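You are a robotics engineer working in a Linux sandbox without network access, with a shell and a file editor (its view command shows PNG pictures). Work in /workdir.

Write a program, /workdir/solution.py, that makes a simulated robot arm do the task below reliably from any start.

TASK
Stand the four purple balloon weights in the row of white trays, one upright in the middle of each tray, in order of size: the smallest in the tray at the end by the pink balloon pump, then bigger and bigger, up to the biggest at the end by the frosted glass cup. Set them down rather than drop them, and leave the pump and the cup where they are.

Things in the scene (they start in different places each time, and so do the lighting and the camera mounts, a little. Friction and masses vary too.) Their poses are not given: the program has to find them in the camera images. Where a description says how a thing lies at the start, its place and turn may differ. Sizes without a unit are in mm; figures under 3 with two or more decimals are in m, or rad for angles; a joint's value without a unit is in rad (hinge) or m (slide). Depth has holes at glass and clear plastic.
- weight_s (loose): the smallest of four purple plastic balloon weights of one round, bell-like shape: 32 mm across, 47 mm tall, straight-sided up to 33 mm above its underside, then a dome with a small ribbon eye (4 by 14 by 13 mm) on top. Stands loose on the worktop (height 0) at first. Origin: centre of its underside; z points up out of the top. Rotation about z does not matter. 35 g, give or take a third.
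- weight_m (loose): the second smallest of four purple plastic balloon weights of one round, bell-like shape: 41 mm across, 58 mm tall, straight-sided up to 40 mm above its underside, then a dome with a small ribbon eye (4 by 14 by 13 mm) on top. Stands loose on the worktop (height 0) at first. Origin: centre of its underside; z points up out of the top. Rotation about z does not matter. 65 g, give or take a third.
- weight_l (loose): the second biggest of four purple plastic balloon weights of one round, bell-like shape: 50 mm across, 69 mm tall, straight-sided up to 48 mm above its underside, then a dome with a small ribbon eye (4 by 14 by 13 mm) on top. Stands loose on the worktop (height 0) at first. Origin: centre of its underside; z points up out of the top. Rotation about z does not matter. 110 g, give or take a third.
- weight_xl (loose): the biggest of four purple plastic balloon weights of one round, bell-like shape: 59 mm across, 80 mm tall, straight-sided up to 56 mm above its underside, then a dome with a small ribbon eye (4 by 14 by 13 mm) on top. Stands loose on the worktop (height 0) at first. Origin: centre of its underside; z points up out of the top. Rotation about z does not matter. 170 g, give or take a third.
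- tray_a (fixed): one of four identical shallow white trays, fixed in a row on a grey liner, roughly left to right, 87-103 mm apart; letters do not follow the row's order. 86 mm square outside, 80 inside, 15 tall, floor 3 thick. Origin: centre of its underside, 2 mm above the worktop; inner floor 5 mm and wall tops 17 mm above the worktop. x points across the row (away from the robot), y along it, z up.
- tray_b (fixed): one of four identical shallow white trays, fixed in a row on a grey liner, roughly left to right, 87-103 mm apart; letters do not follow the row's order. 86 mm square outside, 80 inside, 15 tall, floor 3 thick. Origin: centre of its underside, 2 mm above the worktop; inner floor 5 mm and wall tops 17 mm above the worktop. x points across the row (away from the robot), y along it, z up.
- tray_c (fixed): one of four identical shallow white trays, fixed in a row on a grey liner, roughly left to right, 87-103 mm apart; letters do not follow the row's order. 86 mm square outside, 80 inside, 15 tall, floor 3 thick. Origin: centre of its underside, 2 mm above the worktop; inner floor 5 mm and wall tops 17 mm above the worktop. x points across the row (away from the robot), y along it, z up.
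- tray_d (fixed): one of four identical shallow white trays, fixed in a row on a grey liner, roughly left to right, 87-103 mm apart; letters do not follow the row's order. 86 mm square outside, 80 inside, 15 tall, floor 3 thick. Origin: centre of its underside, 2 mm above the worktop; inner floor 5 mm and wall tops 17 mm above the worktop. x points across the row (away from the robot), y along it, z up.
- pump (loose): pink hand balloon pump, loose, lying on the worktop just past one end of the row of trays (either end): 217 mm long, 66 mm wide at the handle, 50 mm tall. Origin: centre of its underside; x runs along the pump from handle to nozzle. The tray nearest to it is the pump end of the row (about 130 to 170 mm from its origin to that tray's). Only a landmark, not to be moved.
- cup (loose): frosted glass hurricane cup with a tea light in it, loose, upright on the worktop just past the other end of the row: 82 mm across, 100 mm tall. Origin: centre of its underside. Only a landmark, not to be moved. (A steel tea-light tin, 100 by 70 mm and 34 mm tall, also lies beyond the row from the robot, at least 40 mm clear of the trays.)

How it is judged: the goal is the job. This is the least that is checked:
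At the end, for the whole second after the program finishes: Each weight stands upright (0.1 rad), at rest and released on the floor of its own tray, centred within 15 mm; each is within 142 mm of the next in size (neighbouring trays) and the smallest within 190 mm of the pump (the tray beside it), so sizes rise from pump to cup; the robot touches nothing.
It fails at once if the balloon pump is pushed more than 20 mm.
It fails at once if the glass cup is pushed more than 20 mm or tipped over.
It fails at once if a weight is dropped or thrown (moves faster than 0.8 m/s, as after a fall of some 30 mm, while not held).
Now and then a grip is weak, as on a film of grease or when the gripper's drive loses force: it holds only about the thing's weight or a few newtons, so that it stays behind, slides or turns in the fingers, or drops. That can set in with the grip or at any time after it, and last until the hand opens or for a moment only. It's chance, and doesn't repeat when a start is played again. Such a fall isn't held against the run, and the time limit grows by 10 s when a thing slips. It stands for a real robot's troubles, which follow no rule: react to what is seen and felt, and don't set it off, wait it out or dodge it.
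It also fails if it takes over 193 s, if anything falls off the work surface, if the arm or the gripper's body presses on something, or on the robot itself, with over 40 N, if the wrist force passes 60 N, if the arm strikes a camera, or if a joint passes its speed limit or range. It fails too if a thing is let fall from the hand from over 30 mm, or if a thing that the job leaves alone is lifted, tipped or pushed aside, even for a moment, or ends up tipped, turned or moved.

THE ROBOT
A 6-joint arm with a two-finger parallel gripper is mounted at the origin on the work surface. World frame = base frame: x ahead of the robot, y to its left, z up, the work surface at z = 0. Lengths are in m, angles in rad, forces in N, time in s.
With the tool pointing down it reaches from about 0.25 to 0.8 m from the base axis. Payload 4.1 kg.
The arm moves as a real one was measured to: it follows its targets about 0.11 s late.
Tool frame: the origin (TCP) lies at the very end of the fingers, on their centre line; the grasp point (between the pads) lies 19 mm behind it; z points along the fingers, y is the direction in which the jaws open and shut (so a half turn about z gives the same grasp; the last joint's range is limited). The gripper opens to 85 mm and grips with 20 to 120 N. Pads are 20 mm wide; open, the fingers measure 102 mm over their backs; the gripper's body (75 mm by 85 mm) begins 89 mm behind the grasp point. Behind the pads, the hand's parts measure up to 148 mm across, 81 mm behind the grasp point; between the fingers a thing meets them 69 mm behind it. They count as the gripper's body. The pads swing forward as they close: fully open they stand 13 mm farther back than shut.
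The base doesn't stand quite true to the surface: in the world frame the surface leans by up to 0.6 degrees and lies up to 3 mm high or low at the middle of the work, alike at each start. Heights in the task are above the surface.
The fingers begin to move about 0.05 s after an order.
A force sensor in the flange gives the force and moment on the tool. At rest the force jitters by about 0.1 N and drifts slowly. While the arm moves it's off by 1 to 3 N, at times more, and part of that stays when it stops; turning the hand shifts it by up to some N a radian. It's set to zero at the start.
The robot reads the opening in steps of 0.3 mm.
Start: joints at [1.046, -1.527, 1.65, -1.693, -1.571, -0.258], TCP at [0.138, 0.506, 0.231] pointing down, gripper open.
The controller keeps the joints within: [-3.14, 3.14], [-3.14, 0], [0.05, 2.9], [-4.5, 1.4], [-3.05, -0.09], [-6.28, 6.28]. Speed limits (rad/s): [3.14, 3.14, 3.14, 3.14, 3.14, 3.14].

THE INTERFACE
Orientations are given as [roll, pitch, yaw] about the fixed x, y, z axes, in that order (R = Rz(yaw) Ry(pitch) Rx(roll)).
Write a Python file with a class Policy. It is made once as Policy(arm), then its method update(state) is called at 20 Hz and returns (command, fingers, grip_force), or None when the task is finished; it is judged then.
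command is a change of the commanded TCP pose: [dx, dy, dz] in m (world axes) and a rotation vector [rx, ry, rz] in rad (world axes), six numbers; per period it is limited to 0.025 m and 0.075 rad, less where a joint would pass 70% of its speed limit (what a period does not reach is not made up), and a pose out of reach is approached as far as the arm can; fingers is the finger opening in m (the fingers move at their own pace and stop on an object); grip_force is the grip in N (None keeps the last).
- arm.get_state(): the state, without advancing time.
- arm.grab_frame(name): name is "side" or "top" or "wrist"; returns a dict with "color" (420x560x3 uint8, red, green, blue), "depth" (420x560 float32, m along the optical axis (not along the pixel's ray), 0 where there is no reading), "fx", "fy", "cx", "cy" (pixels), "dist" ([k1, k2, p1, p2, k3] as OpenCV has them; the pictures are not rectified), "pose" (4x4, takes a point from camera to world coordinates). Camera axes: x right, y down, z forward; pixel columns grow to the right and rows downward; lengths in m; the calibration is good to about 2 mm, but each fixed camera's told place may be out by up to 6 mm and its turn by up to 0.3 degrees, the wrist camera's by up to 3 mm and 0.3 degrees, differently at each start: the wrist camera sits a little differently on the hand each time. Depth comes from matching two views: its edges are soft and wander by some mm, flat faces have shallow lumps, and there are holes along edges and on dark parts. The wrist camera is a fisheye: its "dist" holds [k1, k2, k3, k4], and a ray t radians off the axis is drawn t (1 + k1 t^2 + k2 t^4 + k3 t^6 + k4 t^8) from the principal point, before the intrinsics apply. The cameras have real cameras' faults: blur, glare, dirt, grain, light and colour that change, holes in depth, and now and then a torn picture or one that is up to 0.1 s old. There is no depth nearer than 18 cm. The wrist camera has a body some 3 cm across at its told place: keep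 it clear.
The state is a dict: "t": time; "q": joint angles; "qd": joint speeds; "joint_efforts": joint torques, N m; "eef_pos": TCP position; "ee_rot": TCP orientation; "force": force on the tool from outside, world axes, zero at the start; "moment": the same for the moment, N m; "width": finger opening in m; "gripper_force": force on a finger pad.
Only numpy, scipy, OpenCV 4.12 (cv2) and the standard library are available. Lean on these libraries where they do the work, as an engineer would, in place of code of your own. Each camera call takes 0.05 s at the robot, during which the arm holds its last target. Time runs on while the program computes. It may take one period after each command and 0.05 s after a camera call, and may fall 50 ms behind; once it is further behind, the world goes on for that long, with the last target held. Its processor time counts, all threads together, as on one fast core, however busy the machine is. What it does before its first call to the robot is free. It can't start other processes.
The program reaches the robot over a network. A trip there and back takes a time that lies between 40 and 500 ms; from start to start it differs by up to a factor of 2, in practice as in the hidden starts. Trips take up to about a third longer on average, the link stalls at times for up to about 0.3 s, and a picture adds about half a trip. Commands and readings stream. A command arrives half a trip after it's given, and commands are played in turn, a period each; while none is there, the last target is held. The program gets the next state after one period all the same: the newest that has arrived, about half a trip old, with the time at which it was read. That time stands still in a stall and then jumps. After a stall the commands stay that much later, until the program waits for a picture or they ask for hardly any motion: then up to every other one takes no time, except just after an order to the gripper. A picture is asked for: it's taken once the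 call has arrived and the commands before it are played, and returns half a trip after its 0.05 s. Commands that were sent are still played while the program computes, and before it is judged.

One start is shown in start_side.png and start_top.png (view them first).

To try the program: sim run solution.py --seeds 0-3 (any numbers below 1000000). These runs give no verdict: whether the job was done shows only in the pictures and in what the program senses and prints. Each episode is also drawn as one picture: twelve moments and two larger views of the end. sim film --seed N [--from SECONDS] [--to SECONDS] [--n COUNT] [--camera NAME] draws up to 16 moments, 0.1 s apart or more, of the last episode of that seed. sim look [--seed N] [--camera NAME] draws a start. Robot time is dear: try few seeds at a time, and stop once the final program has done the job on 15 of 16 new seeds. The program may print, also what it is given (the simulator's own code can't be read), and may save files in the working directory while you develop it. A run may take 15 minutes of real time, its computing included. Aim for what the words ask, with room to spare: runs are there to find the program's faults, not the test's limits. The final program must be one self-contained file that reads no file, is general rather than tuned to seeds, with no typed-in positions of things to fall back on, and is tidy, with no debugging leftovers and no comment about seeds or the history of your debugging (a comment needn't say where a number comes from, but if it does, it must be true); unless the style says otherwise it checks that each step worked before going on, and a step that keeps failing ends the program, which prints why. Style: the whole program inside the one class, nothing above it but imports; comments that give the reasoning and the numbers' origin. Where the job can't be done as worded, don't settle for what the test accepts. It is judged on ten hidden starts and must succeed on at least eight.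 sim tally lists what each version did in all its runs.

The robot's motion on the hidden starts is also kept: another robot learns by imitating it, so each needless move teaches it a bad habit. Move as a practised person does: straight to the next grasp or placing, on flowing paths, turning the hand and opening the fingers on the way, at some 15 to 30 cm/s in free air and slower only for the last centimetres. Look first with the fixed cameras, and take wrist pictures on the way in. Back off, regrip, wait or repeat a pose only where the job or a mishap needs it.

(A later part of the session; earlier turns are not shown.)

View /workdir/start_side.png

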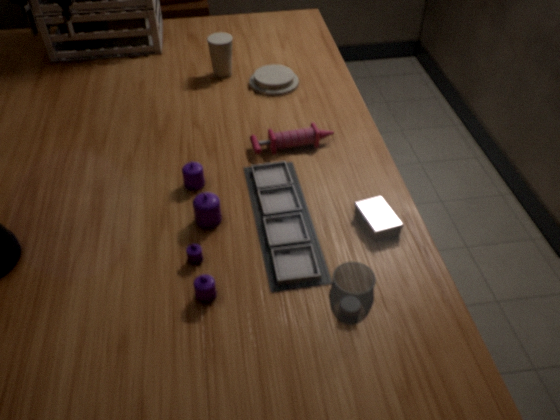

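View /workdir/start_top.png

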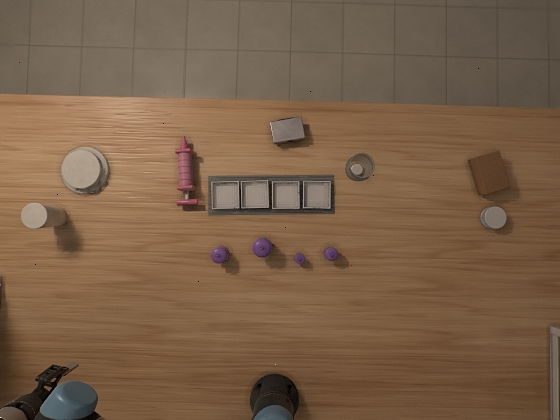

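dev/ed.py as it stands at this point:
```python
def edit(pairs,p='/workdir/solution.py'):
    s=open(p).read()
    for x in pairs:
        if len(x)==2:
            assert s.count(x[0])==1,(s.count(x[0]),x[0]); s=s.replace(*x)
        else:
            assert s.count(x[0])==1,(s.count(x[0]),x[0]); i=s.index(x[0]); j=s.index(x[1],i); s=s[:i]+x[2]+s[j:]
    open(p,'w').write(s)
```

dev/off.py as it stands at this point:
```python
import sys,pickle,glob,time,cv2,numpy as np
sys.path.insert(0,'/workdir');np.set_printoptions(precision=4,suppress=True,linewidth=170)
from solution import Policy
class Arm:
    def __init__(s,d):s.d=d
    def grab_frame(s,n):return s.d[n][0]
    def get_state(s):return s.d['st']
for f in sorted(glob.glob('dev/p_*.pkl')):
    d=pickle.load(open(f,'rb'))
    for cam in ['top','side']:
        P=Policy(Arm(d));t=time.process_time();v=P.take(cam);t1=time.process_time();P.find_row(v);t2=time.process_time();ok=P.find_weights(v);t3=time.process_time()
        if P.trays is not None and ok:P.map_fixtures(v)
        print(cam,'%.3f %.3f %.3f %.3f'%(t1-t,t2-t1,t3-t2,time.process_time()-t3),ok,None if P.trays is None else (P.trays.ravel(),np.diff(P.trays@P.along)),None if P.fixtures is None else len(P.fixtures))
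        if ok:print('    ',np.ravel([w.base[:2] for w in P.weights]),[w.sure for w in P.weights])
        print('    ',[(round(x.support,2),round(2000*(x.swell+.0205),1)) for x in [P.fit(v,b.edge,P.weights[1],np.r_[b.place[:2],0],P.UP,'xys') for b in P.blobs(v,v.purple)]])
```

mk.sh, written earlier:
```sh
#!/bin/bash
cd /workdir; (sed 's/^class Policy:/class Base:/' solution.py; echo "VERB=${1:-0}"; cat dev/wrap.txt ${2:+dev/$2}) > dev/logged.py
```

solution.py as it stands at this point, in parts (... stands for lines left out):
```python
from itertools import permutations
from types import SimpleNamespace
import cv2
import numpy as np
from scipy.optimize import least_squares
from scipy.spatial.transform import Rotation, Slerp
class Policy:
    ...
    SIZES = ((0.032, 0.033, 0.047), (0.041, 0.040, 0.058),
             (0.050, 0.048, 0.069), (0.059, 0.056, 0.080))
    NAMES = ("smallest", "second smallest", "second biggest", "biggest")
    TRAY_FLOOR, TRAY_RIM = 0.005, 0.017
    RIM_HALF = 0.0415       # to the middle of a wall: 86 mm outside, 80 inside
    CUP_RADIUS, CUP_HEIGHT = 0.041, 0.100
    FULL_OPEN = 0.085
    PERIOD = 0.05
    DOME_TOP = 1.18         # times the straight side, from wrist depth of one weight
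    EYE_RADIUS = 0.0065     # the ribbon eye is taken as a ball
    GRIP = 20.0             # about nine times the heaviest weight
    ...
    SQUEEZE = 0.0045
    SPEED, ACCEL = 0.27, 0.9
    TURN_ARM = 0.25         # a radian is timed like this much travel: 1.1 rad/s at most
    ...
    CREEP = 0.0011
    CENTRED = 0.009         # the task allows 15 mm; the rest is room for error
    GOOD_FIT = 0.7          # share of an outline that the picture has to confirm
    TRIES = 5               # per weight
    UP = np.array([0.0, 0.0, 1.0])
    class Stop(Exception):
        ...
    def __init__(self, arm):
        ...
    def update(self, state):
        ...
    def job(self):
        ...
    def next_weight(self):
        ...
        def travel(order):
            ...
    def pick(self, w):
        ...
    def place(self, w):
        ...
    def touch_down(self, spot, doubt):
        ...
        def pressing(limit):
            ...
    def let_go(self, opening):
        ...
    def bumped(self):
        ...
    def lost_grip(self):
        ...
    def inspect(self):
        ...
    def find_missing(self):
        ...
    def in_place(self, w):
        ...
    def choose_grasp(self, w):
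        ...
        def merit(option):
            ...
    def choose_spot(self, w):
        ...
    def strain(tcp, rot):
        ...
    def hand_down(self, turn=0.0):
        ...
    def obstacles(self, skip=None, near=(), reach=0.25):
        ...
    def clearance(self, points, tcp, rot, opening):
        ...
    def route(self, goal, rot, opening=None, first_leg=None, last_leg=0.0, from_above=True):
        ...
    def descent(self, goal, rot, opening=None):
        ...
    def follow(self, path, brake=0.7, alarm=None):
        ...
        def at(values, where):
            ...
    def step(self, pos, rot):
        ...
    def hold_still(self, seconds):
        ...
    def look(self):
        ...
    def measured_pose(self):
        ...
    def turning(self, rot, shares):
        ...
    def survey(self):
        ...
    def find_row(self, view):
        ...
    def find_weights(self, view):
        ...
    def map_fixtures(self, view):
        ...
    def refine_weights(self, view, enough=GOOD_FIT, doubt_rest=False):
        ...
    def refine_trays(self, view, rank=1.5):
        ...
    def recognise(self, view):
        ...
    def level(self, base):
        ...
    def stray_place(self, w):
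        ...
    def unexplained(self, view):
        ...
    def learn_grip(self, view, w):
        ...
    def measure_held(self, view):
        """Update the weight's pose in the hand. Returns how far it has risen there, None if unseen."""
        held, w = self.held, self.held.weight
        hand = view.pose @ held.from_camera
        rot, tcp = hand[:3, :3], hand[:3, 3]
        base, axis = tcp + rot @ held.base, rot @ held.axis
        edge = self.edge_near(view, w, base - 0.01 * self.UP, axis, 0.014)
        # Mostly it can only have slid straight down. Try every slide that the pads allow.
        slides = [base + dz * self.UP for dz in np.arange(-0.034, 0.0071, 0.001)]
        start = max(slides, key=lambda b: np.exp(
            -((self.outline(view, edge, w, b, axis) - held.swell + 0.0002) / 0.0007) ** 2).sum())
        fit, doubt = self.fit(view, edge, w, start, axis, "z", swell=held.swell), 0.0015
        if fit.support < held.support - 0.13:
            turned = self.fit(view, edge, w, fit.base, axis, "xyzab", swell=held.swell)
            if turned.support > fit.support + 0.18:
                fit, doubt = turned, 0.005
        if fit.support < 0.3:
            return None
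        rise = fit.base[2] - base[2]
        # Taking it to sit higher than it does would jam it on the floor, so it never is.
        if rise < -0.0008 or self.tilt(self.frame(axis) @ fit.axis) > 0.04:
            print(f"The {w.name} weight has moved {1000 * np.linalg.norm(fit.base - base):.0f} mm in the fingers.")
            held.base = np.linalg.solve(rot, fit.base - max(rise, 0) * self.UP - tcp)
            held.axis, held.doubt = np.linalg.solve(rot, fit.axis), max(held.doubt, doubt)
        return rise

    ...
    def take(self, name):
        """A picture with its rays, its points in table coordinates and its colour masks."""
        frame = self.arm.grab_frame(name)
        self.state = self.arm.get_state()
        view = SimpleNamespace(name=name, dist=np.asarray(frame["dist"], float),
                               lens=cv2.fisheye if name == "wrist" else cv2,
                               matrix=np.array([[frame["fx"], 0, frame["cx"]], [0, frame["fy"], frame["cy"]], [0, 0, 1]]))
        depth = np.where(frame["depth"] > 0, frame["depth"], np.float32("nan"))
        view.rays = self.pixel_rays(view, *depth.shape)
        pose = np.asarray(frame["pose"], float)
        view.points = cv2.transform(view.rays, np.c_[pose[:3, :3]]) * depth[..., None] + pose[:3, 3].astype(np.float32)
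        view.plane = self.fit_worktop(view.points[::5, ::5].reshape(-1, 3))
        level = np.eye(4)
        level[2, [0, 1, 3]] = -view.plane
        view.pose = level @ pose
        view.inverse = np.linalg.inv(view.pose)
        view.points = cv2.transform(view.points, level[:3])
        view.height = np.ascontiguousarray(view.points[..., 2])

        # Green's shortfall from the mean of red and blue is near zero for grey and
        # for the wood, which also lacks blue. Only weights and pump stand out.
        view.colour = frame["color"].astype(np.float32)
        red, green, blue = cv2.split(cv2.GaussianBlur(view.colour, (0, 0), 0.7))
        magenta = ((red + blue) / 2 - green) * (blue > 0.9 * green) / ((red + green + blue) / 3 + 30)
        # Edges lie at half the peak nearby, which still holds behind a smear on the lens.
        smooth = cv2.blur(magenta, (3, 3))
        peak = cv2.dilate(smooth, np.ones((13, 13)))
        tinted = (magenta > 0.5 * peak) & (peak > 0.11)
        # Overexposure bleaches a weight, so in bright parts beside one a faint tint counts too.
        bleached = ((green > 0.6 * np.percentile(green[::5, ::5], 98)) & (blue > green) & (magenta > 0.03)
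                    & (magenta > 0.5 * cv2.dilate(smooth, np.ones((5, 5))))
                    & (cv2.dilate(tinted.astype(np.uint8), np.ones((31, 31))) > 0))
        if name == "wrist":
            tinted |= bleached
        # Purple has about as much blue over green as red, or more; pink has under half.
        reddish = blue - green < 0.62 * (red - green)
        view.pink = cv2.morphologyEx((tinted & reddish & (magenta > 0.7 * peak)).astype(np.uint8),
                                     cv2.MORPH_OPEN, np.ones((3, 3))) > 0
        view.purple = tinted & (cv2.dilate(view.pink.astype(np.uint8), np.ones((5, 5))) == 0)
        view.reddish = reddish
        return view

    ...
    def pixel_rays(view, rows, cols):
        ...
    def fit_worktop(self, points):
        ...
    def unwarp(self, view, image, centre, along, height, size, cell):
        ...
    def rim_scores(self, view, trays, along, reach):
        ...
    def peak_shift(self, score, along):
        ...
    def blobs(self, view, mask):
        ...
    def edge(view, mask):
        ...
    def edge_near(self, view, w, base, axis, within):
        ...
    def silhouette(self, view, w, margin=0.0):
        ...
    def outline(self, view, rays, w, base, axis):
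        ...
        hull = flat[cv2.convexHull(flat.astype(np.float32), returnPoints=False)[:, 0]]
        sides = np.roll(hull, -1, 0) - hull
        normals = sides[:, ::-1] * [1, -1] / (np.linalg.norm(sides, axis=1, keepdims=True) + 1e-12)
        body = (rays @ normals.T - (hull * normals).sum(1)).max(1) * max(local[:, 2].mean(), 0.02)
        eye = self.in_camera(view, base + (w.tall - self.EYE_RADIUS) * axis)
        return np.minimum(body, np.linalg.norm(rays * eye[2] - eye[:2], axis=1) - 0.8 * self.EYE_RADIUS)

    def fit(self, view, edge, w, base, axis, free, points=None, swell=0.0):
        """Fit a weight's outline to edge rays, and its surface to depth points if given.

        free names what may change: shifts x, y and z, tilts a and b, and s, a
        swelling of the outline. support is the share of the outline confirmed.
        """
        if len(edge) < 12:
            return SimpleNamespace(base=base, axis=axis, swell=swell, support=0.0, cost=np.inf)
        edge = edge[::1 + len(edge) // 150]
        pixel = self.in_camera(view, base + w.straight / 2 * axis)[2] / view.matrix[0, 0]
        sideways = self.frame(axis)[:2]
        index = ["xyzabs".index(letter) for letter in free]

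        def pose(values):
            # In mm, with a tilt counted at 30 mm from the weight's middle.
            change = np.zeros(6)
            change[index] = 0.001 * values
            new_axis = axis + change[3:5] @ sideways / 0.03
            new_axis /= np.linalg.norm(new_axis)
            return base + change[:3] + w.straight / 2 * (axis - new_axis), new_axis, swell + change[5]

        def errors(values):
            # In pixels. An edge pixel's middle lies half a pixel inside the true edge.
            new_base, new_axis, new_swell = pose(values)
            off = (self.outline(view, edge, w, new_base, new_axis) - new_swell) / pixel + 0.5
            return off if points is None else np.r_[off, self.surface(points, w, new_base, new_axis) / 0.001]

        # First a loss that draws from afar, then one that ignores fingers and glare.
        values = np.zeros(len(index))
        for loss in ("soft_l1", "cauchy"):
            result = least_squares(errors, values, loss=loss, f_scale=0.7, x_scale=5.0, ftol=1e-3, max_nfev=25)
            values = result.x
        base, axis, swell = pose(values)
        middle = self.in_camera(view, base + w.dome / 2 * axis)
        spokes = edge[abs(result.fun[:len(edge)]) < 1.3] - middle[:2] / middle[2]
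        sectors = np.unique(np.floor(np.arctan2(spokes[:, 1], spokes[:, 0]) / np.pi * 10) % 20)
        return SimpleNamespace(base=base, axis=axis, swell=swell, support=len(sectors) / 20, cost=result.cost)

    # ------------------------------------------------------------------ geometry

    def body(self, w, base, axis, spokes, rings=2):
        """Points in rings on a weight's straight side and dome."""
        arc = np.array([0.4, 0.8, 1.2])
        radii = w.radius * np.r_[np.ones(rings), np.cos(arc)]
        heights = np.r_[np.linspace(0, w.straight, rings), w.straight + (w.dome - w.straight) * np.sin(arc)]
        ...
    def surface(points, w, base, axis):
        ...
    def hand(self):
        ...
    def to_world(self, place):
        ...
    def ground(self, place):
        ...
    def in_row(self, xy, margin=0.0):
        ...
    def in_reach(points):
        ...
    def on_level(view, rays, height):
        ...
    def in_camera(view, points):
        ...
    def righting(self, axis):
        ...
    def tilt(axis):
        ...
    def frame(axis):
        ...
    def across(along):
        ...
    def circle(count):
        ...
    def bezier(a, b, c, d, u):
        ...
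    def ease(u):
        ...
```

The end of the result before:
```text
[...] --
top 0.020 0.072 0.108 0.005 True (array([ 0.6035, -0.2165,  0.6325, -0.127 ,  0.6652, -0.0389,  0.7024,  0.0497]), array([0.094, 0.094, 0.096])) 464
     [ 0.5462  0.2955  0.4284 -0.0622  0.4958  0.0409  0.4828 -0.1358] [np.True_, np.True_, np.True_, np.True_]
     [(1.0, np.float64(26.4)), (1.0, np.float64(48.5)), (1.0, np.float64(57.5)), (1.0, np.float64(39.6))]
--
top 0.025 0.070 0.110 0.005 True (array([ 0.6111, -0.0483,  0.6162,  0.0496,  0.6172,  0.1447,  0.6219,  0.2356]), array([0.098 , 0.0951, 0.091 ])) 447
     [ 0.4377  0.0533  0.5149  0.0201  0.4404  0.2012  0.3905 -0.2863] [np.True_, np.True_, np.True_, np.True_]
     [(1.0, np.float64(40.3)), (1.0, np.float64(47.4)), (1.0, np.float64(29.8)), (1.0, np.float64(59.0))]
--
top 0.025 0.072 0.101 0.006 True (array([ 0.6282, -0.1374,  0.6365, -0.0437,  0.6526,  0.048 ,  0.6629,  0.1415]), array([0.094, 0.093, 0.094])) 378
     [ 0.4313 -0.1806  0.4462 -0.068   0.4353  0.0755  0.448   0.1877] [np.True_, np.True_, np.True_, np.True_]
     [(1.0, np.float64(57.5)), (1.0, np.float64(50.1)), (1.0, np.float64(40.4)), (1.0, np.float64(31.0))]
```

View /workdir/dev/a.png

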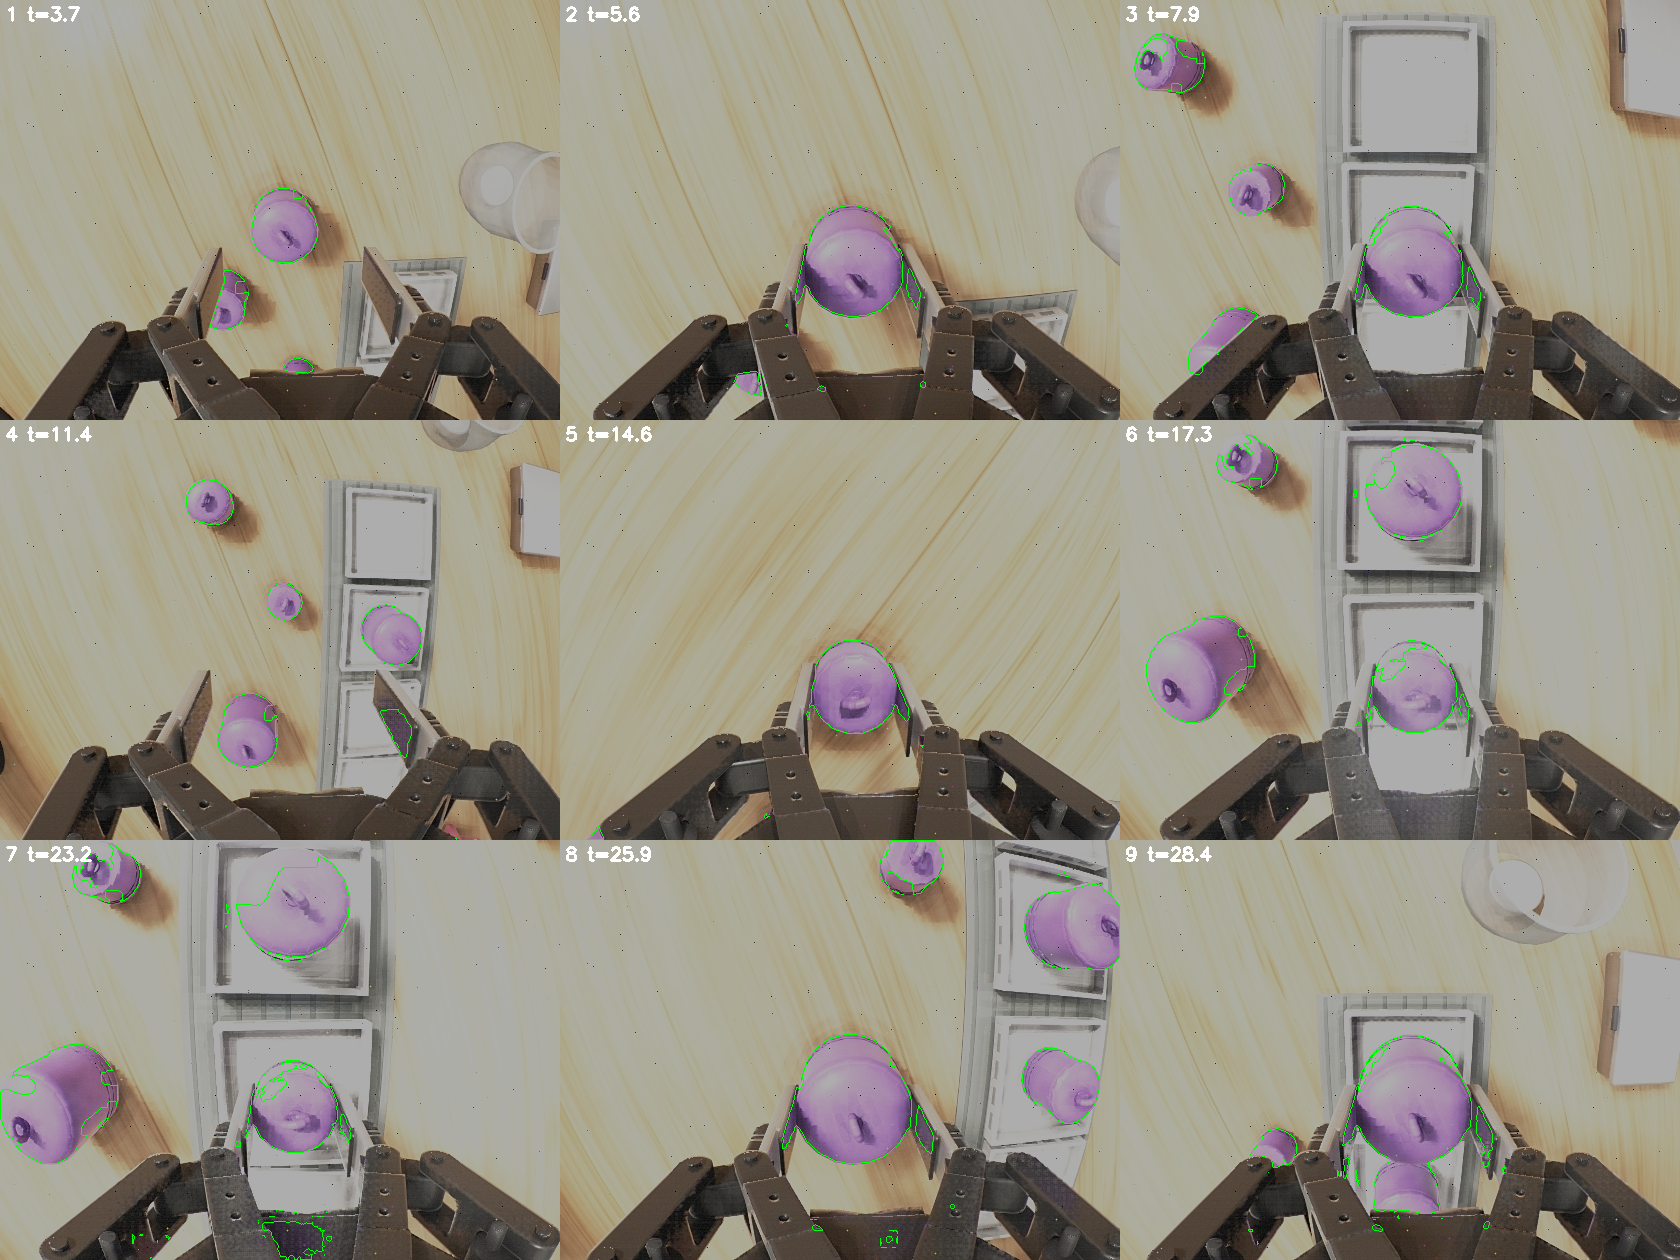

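```bash
cd /workdir/dev; python3 - <<'E'
from ed import edit
edit([
("        bleached = ((green >","        # Purple has about",'''        if name == "wrist":
            bright = green > 0.6 * np.percentile(green[::5, ::5], 98)
            tinted |= (bright & (blue > green) & (magenta > np.maximum(0.03, 0.5 * cv2.dilate(smooth, np.ones((5, 5)))))
                       & (cv2.dilate(tinted.astype(np.uint8), np.ones((31, 31))) > 0))
            tinted |= bright & (cv2.morphologyEx(tinted.astype(np.uint8), cv2.MORPH_CLOSE, np.ones((7, 7))) > 0)
'''),
("        start = max(slides","        fit, doubt =",'''        start = max(slides, key=lambda b: self.agreement(view, edge, w, b, axis, held.swell).sum())
'''),
("    def fit(self, view",'''    def misfit(self, view, edge, w, base, axis, swell):
        """How many pixels each edge ray is off. A mask's edge runs about one inside the outline."""
        pixel = self.in_camera(view, base + w.straight / 2 * axis)[2] / view.matrix[0, 0]
        return (self.outline(view, edge, w, base, axis) - swell) / pixel + 1

    def agreement(self, view, edge, w, base, axis, swell):
        """For each of 24 sectors of the outline, from 0 to 1, how well the edge confirms it."""
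        middle = self.in_camera(view, base + w.dome / 2 * axis)
        spokes = edge - middle[:2] / middle[2]
        sector = (np.arctan2(spokes[:, 1], spokes[:, 0]) / np.pi * 12 + 24).astype(int) % 24
        close = np.exp(-(self.misfit(view, edge, w, base, axis, swell) / 1.5) ** 2)
        # Ragged patches have many edge pixels, so a sector counts only for its own length.
        length = 2 * np.pi / 24 * w.radius / middle[2] * view.matrix[0, 0]
        return np.minimum(np.bincount(sector, close, 24) / (0.7 * length), 1)

    def fit(self, view'''),
("        edge = edge[::1 + len(edge) // 150]\n        pixel = self.in_camera(view, base + w.straight / 2 * axis)[2] / view.matrix[0, 0]\n","        sample = edge[::1 + len(edge) // 150]\n"),
("            # In pixels. An edge","            return off if",'''            new_base, new_axis, new_swell = pose(values)
            off = self.misfit(view, sample, w, new_base, new_axis, new_swell)
'''),
("        middle = self.in_camera(view, base + w.dome / 2 * axis)\n        spokes = edge[abs","    # ------------------------------------------------------------------ geometry",'''        support = (self.agreement(view, edge, w, base, axis, swell) > 0.5).mean()
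        return SimpleNamespace(base=base, axis=axis, swell=swell, support=support, cost=result.cost)

'''),
])
E
cd ..; OMP_NUM_THREADS=1 python3 dev/ev.py dev/r_9701523.pkl dev/old_seed1.pkl; OMP_NUM_THREADS=1 python3 dev/off.py | sed 's/np.float64//g; s/np.True_/T/g'| cut -c1-120
```

```text
dev/r_9701523.pkl
  free [2] [(0, 0.3333333333333333, -1.5), (1, 0.75, -7.1), (2, 1.0, -0.3), (3, 0.0, 0.0)]
  grip 2 True (0.7916666666666666, -0.47) rise 0.19 [0.875] 0.030
  free [0, 1, 3] [(0, 1.0, 0.2), (1, 0.9583333333333334, -0.3), (2, 0.0, 0.0), (3, 0.9583333333333334, -0.6)]
  grip 1 True (0.9166666666666666, 0.21) The second smallest weight has moved 1 mm in the fingers.
rise -0.91 [0.6666666666666666, 0.7916666666666666] 0.071
rise 0.1 [0.625, 0.7916666666666666] 0.067
  grip 3 True (0.7916666666666666, -0.24) rise -0.06 [0.7083333333333334] 0.033
dev/old_seed1.pkl
  free [3] [(0, 0.5833333333333334, -5.1), (1, 0.0, 0.0), (2, 0.0, 0.0), (3, 0.875, -0.2)]
  grip 3 True (0.8333333333333334, -0.29) rise -0.21 [0.875] 0.027
  grip 1 True (0.8333333333333334, -0.31) rise 0.29 [0.7916666666666666] 0.029
  grip 0 True (0.9166666666666666, -0.3) rise -0.35 [0.9166666666666666] 0.027
  grip 2 True (0.7916666666666666, -0.4) rise 0.37 [0.75] 0.028
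  free [0, 1, 2, 3] [(0, 0.9583333333333334, -0.4), (1, 1.0, 0.1), (2, 0.9166666666666666, -0.4), (3, 0.9166666666666666, -0.6)]
top 0.029 0.076 0.118 0.005 True (array([ 0.5541, -0.2222,  0.5867, -0.1373,  0.6205, -0.041 ,  0.6564,  0.047 ]), array
     [ 0.5328  0.0212  0.5053  0.1343  0.5788  0.1816  0.4555 -0.0874] [T, T, T, T]
     [((1.0), (50.7)), ((0.92), (33.6)), ((1.0), (43.2)), ((1.0), (61.9))]
side 0.021 0.071 0.152 0.000 True None None
     [ 0.5289  0.0232  0.4985  0.1347  0.5719  0.1821  0.449  -0.0841] [False, False, False, False]
     [((1.0), (51.4)), ((1.0), (40.9)), ((1.0), (29.0)), ((0.71), (59.3))]
top 0.023 0.076 0.107 0.005 True (array([ 0.5855,  0.099 ,  0.5895,  0.002 ,  0.5885, -0.088 ,  0.5875, -0.185 ]), array
     [ 0.4391  0.1016  0.4192 -0.2382  0.4386 -0.1135  0.4497  0.248 ] [T, T, T, T]
     [((1.0), (58.5)), ((1.0), (50.5)), ((0.92), (32.5)), ((1.0), (40.3))]
side 0.019 0.072 0.155 0.000 True None None
     [ 0.4441  0.0911  0.424  -0.2491  0.4439 -0.1246  0.4597  0.2719] [False, False, False, False]
     [((0.62), (57.7)), ((0.62), (27.7)), ((0.71), (47.9)), ((0.62), (39.5))]
top 0.021 0.071 0.117 0.005 True (array([ 0.5627,  0.109 ,  0.5917,  0.0163,  0.6133, -0.0721,  0.636 , -0.1644]), array
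     [ 0.5075 -0.1806  0.3913  0.2464  0.4524  0.0589  0.4319 -0.0651] [T, T, T, T]
     [((0.96), (33.0)), ((1.0), (52.6)), ((1.0), (61.8)), ((1.0), (42.7))]
side 0.020 0.072 0.166 0.006 True (array([ 0.5648,  0.1127,  0.5938,  0.02  ,  0.6145, -0.0687,  0.6369, -0.16  ]), arra
     [ 0.5089 -0.1756  0.3946  0.2542  0.4548  0.0652  0.4341 -0.0557] [False, False, False, False]
     [((0.42), (36.5)), ((0.46), (47.5)), ((0.5), (57.8)), ((0.46), (29.2))]
top 0.024 0.073 0.109 0.005 True (array([ 0.6035, -0.2165,  0.6325, -0.127 ,  0.6652, -0.0389,  0.7024,  0.0497]), array
     [ 0.5462  0.2955  0.4284 -0.0622  0.4958  0.0409  0.4828 -0.1358] [T, T, T, T]
     [((0.96), (29.5)), ((1.0), (51.6)), ((1.0), (60.6)), ((1.0), (42.6))]
side 0.018 0.072 0.209 0.007 True (array([ 0.6021, -0.2153,  0.631 , -0.1245,  0.664 , -0.0342,  0.7004,  0.0535]), arra
     [ 0.5432  0.2996  0.4268 -0.0569  0.4938  0.0464  0.4821 -0.1292] [False, False, False, False]
     [((0.96), (27.9)), ((0.54), (49.6)), ((0.75), (41.5)), ((0.83), (58.6))]
top 0.022 0.074 0.112 0.005 True (array([ 0.6111, -0.0483,  0.6162,  0.0496,  0.6172,  0.1447,  0.6219,  0.2356]), array
     [ 0.4377  0.0533  0.5149  0.0201  0.4404  0.2012  0.3905 -0.2863] [T, T, T, T]
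     [((1.0), (43.4)), ((1.0), (50.4)), ((0.96), (32.9)), ((1.0), (62.1))]
side 0.020 0.075 0.147 0.007 True (array([ 0.6088, -0.0532,  0.6139,  0.0447,  0.6151,  0.1438,  0.6185,  0.2277]), arra
     [ 0.4372  0.048   0.5133  0.0175  0.3901 -0.2826  0.4392  0.1889] [False, False, False, False]
     [((1.0), (50.0)), ((1.0), (28.8)), ((1.0), (39.8)), ((0.62), (44.0))]
top 0.022 0.071 0.115 0.004 True (array([ 0.6282, -0.1374,  0.6365, -0.0437,  0.6526,  0.048 ,  0.6629,  0.1415]), array
     [ 0.4313 -0.1806  0.4462 -0.068   0.4353  0.0755  0.448   0.1877] [T, T, T, T]
     [((1.0), (60.6)), ((1.0), (53.2)), ((1.0), (43.5)), ((0.96), (34.1))]
side 0.019 0.072 0.064 0.000 False (array([ 0.6288, -0.1405,  0.636 , -0.0476,  0.6511,  0.0442,  0.6603,  0.1368]), arr
     [((0.42), (58.2)), ((0.33), (42.7)), ((0.42), (38.4))]
```

```bash
cd /workdir; dev/mk.sh 1; sim run dev/logged.py --seeds 2-5 | grep -v "weights {}"; sim look --seed 20 --camera top
```

```text
seed 2: ran (36.43 s, 0.62 s of it while the program computed)
  peaks (forces smoothed over 0.04 s; joint_speed as a share of its limit): {'wrist_N': 7.64, 'joint_speed': 0.26}
  printed:
    /workdir/dev/r_9890316.pkl
      3.92    weights {0: [-5.6, -3.0]}
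      5.91 grip 0 True w 30.3 (array([ 0.6,  1.9, 16.1]), -0.18, 0.875)
      9.47   held -0.0007967308882158575 [(-0.8, 0.9583333333333334)] cam lag 0.1
      9.47    weights {3: [-0.5, 1.1]}
      9.47    trays [ 0.6 -1.3]
     10.70   touch True err 0.00 mm took 1.23 F 5.6
     13.81    weights {2: [1.6, 0.4]}
     13.81 grip 1 True w 39.6 (array([-0.4,  2.2, 15.7]), -0.12, 0.9583333333333334)
     16.34   held -0.00028061918615222836 [(-0.28, 0.9166666666666666)] cam lag 0.1
     16.34    trays [ 0.9 -0.3]
     17.75   touch True err 0.15 mm took 1.41 F 5.4
     20.56    weights {0: [0.8, -0.8], 1: [1.0, -0.3]}
     20.56 grip 3 True w 57.6 (array([-1.4,  2. , 30.5]), -0.24, 0.9166666666666666)
     23.37   held -0.00032707972996505463 [(-0.33, 0.9583333333333334)] cam lag 0.3
     23.37    weights {2: [-3.2, 0.1]}
     23.37    trays [-0.6  1.3]
     24.57   touch True err 0.17 mm took 1.20 F 5.7
    The grip on the second biggest weight is weak or empty.
     28.93 grip 2 True w 48.3 (array([ 0.2,  2. , 22.1]), -0.29, 0.9166666666666666)
     31.41   held 0.0002686297106196042 [(0.27, 0.9583333333333334)] cam lag 0.1
     31.41    weights {3: [0.9, 0.7]}
     31.41    trays [-0.3 -0.9]
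     32.71   touch True err 0.03 mm took 1.30 F 3.3
     34.91    trays [-0.3 -0.9]
     34.91    weights {0: [-1.6, -0.9], 1: [-1.6, -0.9], 2: [0.3, -0.2], 3: [0.0, -0.4]}
     34.91 inspect True [[-0.4, -0.7], [0.7, -0.7], [0.7, 0.8], [1.6, 2.2]]
    Done: all four weights were seen standing in their trays.
seed 3: ran (42.94 s, 3.04 s of it while the program computed)
  peaks (forces smoothed over 0.04 s; joint_speed as a share of its limit): {'wrist_N': 9.41, 'joint_speed': 0.3}
  printed:
    /workdir/dev/r_9890310.pkl
      3.22    weights {1: [1.7, 3.3]}
      5.12 grip 1 True w 39.6 (array([ 0.6,  1.7, 16.3]), -0.3, 0.8333333333333334)
      7.62   held -8.732805547722461e-05 [(-0.09, 0.7916666666666666)] cam lag 0.3
      7.62    weights {2: [-1.7, 1.1], 3: [-2.0, 0.7]}
      7.62    trays [-2.2  0.5]
      8.90   touch True err -0.03 mm took 1.28 F 4.7
     11.63 grip 3 True w 57.8 (array([-0.1,  1.6, 31.5]), -0.36, 0.75)
     14.01   held -0.0002612463535476839 [(-0.26, 0.8333333333333334)] cam lag 0.3
     14.01    weights {0: [-2.0, 1.2]}
     14.01    trays [0. 0.]
     15.15   touch True err 0.07 mm took 1.14 F 5.7
     17.77    weights {3: [0.9, -0.1]}
     17.77 grip 0 True w 30.1 (array([-0.1,  1.5, 16.9]), -0.38, 0.7916666666666666)
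     20.32   held 0.00014123702468185617 [(0.14, 0.8333333333333334)] cam lag 0.1
     20.32    weights {2: [-0.1, -0.4]}
     20.32    trays [0. 0.]
     21.37   touch True err -0.06 mm took 1.05 F 4.4
     23.82 grip 2 True w 48.6 (array([-0.2,  1.7, 23. ]), -0.43, 0.8333333333333334)
     26.03   held 0.000727899411054625 [(0.73, 0.6666666666666666), (14.03, 0.5833333333333334)] cam lag 0.3
     26.03    weights {1: [0.2, 0.4]}
     26.03    trays [0. 0.]
     27.22   touch True err 0.06 mm took 1.18 F 4.6
     29.32    trays [-0.7 -1.2]
     29.32    weights {0: [-0.6, -0.1], 1: [-0.9, -1.0]}
     30.08    trays [0. 0.]
     30.08    weights {0: [-0.0, 0.2]}
    The second smallest weight does not pass the check.
    The second biggest weight does not pass the check.
    The biggest weight does not pass the check.
     30.08 inspect False [[0.1, 1.3], None, None, None]
     31.46    weights {0: [0.3, -0.4]}
     31.46 recognise [(1, array([0.5911, 0.0194, 0.005 ]), array([0., 0., 1.]), True), (2, array([ 0.6129, -0.0697,  0.005 ]), array([0., 0., 1.]), True), (3, None, array([0., 0., 1.]), False)]
     33.95 recognise [(2, array([ 0.6128, -0.0679,  0.005 ]), array([0., 0., 1.]), True), (3, array([ 0.6353, -0.1609,  0.005 ]), array([0., 0., 1.]), True)]
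     36.08    trays [0. 0.]
     36.08    weights {0: [-0.1, 0.3]}
     36.80    trays [0. 0.]
     36.80    weights {0: [-0.2, 0.2], 1: [-0.5, 0.5]}
    The second biggest weight does not pass the check.
    The biggest weight does not pass the check.
     36.80 inspect False [[0.2, 1.4], [0.1, 1.1], None, None]
     38.30 recognise [(1, array([0.5911, 0.0203, 0.005 ]), array([0., 0., 1.]), True), (2, array([ 0.6127, -0.0686,  0.005 ]), array([0., 0., 1.]), True), (3, array([ 0.6354, -0.1617,  0.005 ]), array([0., 0., 1.]), True)]
     40.77    trays [0. 0.]
     40.77    weights {0: [0.1, 0.1]}
     41.44    trays [0. 0.]
     41.44    weights {0: [-0.2, -0.1]}
    The second smallest weight does not pass the check.
    The second biggest weight does not pass the check.
    The biggest weight does not pass the check.
     41.44 inspect False [[0.1, 1.3], None, None, None]
    Stopped: the finished row keeps failing its check.
seed 4: ran (30.68 s, 0.97 s of it while the program computed)
  peaks (forces smoothed over 0.04 s; joint_speed as a share of its limit): {'wrist_N': 8.05, 'joint_speed': 0.25}
  printed:
    /workdir/dev/r_9890352.pkl
      3.43    weights {3: [4.7, -3.3]}
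      5.45 grip 3 True w 57.8 (array([ 0.5,  1.6, 30.6]), -0.6, 0.7083333333333334)
      7.57   held -0.0006046248712657243 [(-0.6, 0.7083333333333334)] cam lag 0.3
      7.57    weights {2: [0.0, 2.1]}
      7.57    trays [-0.5  4.1]
      8.69   touch True err 0.09 mm took 1.13 F 4.8
     11.59 grip 2 True w 48.3 (array([ 0.1,  1.5, 23.2]), -0.34, 0.6666666666666666)
     13.74   held -0.00025715357002228934 [(-0.26, 0.625)] cam lag 0.3
     13.74    weights {3: [0.0, 0.5]}
     13.74    trays [0. 0.]
     14.92   touch True err -0.07 mm took 1.18 F 4.6
     18.10    weights {1: [-0.9, 2.7]}
     18.10 grip 0 True w 30.1 (array([ 2.9,  0.7, 18.3]), -0.55, 0.7916666666666666)
     20.22   held -0.00010574198280911828 [(-0.11, 0.7916666666666666)] cam lag 0.1
     20.22    trays [ 2.  -0.3]
     21.24   touch True err -0.04 mm took 1.03 F 4.9
     23.94 grip 1 True w 39.6 (array([-0.2,  1.5, 16.7]), -0.49, 0.625)
     26.03   held -1.2919250217360845e-05 [(-0.01, 0.7083333333333334)] cam lag 0.1
     26.03    weights {2: [0.1, 0.1]}
     26.03    trays [-1.   0.1]
     27.18   touch True err -0.03 mm took 1.14 F 5.4
     29.17    trays [-1.1 -0.9]
     29.17    weights {0: [-0.3, -1.6], 1: [-0.9, -1.5], 2: [-0.7, -1.1], 3: [-0.7, -0.7]}
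     29.17 inspect True [[1.8, -0.9], [0.2, -0.6], [-0.5, -0.0], [-0.6, 0.7]]
    Done: all four weights were seen standing in their trays.
seed 5: ran (53.61 s, 7.45 s of it while the program computed)
  peaks (forces smoothed over 0.04 s; joint_speed as a share of its limit): {'wrist_N': 22.79, 'joint_speed': 0.24}
  printed:
    /workdir/dev/r_9890109.pkl
      3.42    weights {2: [2.8, -0.6]}
      5.29 grip 2 True w 48.6 (array([ 0.4,  2.2, 22.7]), -0.28, 0.75)
      7.28   held -0.00030571398564784025 [(-0.31, 0.7916666666666666)] cam lag 0.3
      7.28    trays [0.1 2. ]
      8.42   touch True err -0.12 mm took 1.14 F 4.1
     11.03    weights {0: [-0.3, 1.8]}
     11.03 grip 1 True w 39.3 (array([ 2.4,  2.1, 17.1]), -0.11, 0.7083333333333334)
     12.80   held 6.918036508608838e-05 [(0.07, 0.75)] cam lag 0.2
     12.80    weights {0: [0.0, 0.6]}
     12.80    trays [0. 1.]
     13.91   touch True err -0.13 mm took 1.11 F 4.9
     16.52 grip 0 True w 30.3 (array([-1.4,  2. , 16.5]), -0.23, 0.75)
     18.62   held -0.000180239921286917 [(-0.18, 0.75)] cam lag 0.1
     18.62    weights {1: [0.6, 0.2]}
     18.62    trays [-0. -1.]
     19.64   touch True err -0.05 mm took 1.02 F 5.5
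     22.82 grip 3 True w 57.8 (array([ 2. ,  2. , 31.7]), -0.17, 0.7916666666666666)
     26.35   held 0.0008584346948943 [(0.86, 0.7083333333333334)] cam lag 0.9
     26.35    trays [-1.  1.]
     27.41   touch True err 1.59 mm took 1.06 F 15.1
     29.51    trays [-0. -1.]
     29.51    weights {0: [-0.7, -1.0]}
     30.16    trays [0. 0.]
     30.16    weights {0: [-0.0, 0.4]}
    The second smallest weight does not pass the check.
    The second biggest weight does not pass the check.
    The biggest weight does not pass the check.
     30.16 inspect False [[0.3, -0.7], None, None, None]
     31.57    weights {0: [0.5, 0.7]}
     31.57 recognise [(1, array([0.6157, 0.0585, 0.0036]), array([ 0.1039, -0.2219,  0.9695]), False), (2, array([0.6204, 0.1461, 0.005 ]), array([0., 0., 1.]), True), (3, None, array([0., 0., 1.]), False)]
     33.92    weights {0: [0.1, -0.2]}
     33.92 recognise [(1, array([0.6168, 0.0555, 0.005 ]), array([0., 0., 1.]), True), (2, array([0.6203, 0.1462, 0.005 ]), array([0., 0., 1.]), True), (3, None, array([0., 0., 1.]), False)]
     38.35 recognise [(3, None, array([0., 0., 1.]), False)]
     42.01 recognise [(2, array([0.6187, 0.1503, 0.005 ]), array([0., 0., 1.]), True), (3, array([0.6246, 0.2378, 0.005 ]), array([0., 0., 1.]), True)]
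     44.38    trays [0. 0.]
     45.02    trays [0. 0.]
     45.02    weights {0: [-0.5, 0.5]}
    The second smallest weight does not pass the check.
    The second biggest weight does not pass the check.
    The biggest weight does not pass the check.
     45.02 inspect False [[0.3, 0.3], None, None, None]
     46.43    weights {0: [0.5, -0.3]}
     46.43 recognise [(1, array([0.6189, 0.0578, 0.005 ]), array([0., 0., 1.]), True), (2, array([0.6203, 0.1461, 0.005 ]), array([0., 0., 1.]), True), (3, None, array([0., 0., 1.]), False)]
     49.62 recognise [(2, array([0.6178, 0.1505, 0.005 ]), array([0., 0., 1.]), True), (3, array([0.6248, 0.2378, 0.005 ]), array([0., 0., 1.]), True)]
     51.48    trays [0. 0.]
     51.48    weights {1: [0.1, -6.3]}
     52.12    trays [0. 0.]
    The smallest weight does not pass the check.
    The second smallest weight does not pass the check.
    The second biggest weight does not pass the check.
    The biggest weight does not pass the check.
     52.12 inspect False [None, None, None, None]
    Stopped: the finished row keeps failing its check.
seed 2 drawn, picture: /workdir/pics/film_16_2.png
seed 3 drawn, picture: /workdir/pics/film_16_3.png
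seed 4 drawn, picture: /workdir/pics/film_16_4.png
seed 5 drawn, picture: /workdir/pics/film_16_5.png
4 run
picture: /workdir/pics/look_1.png
```

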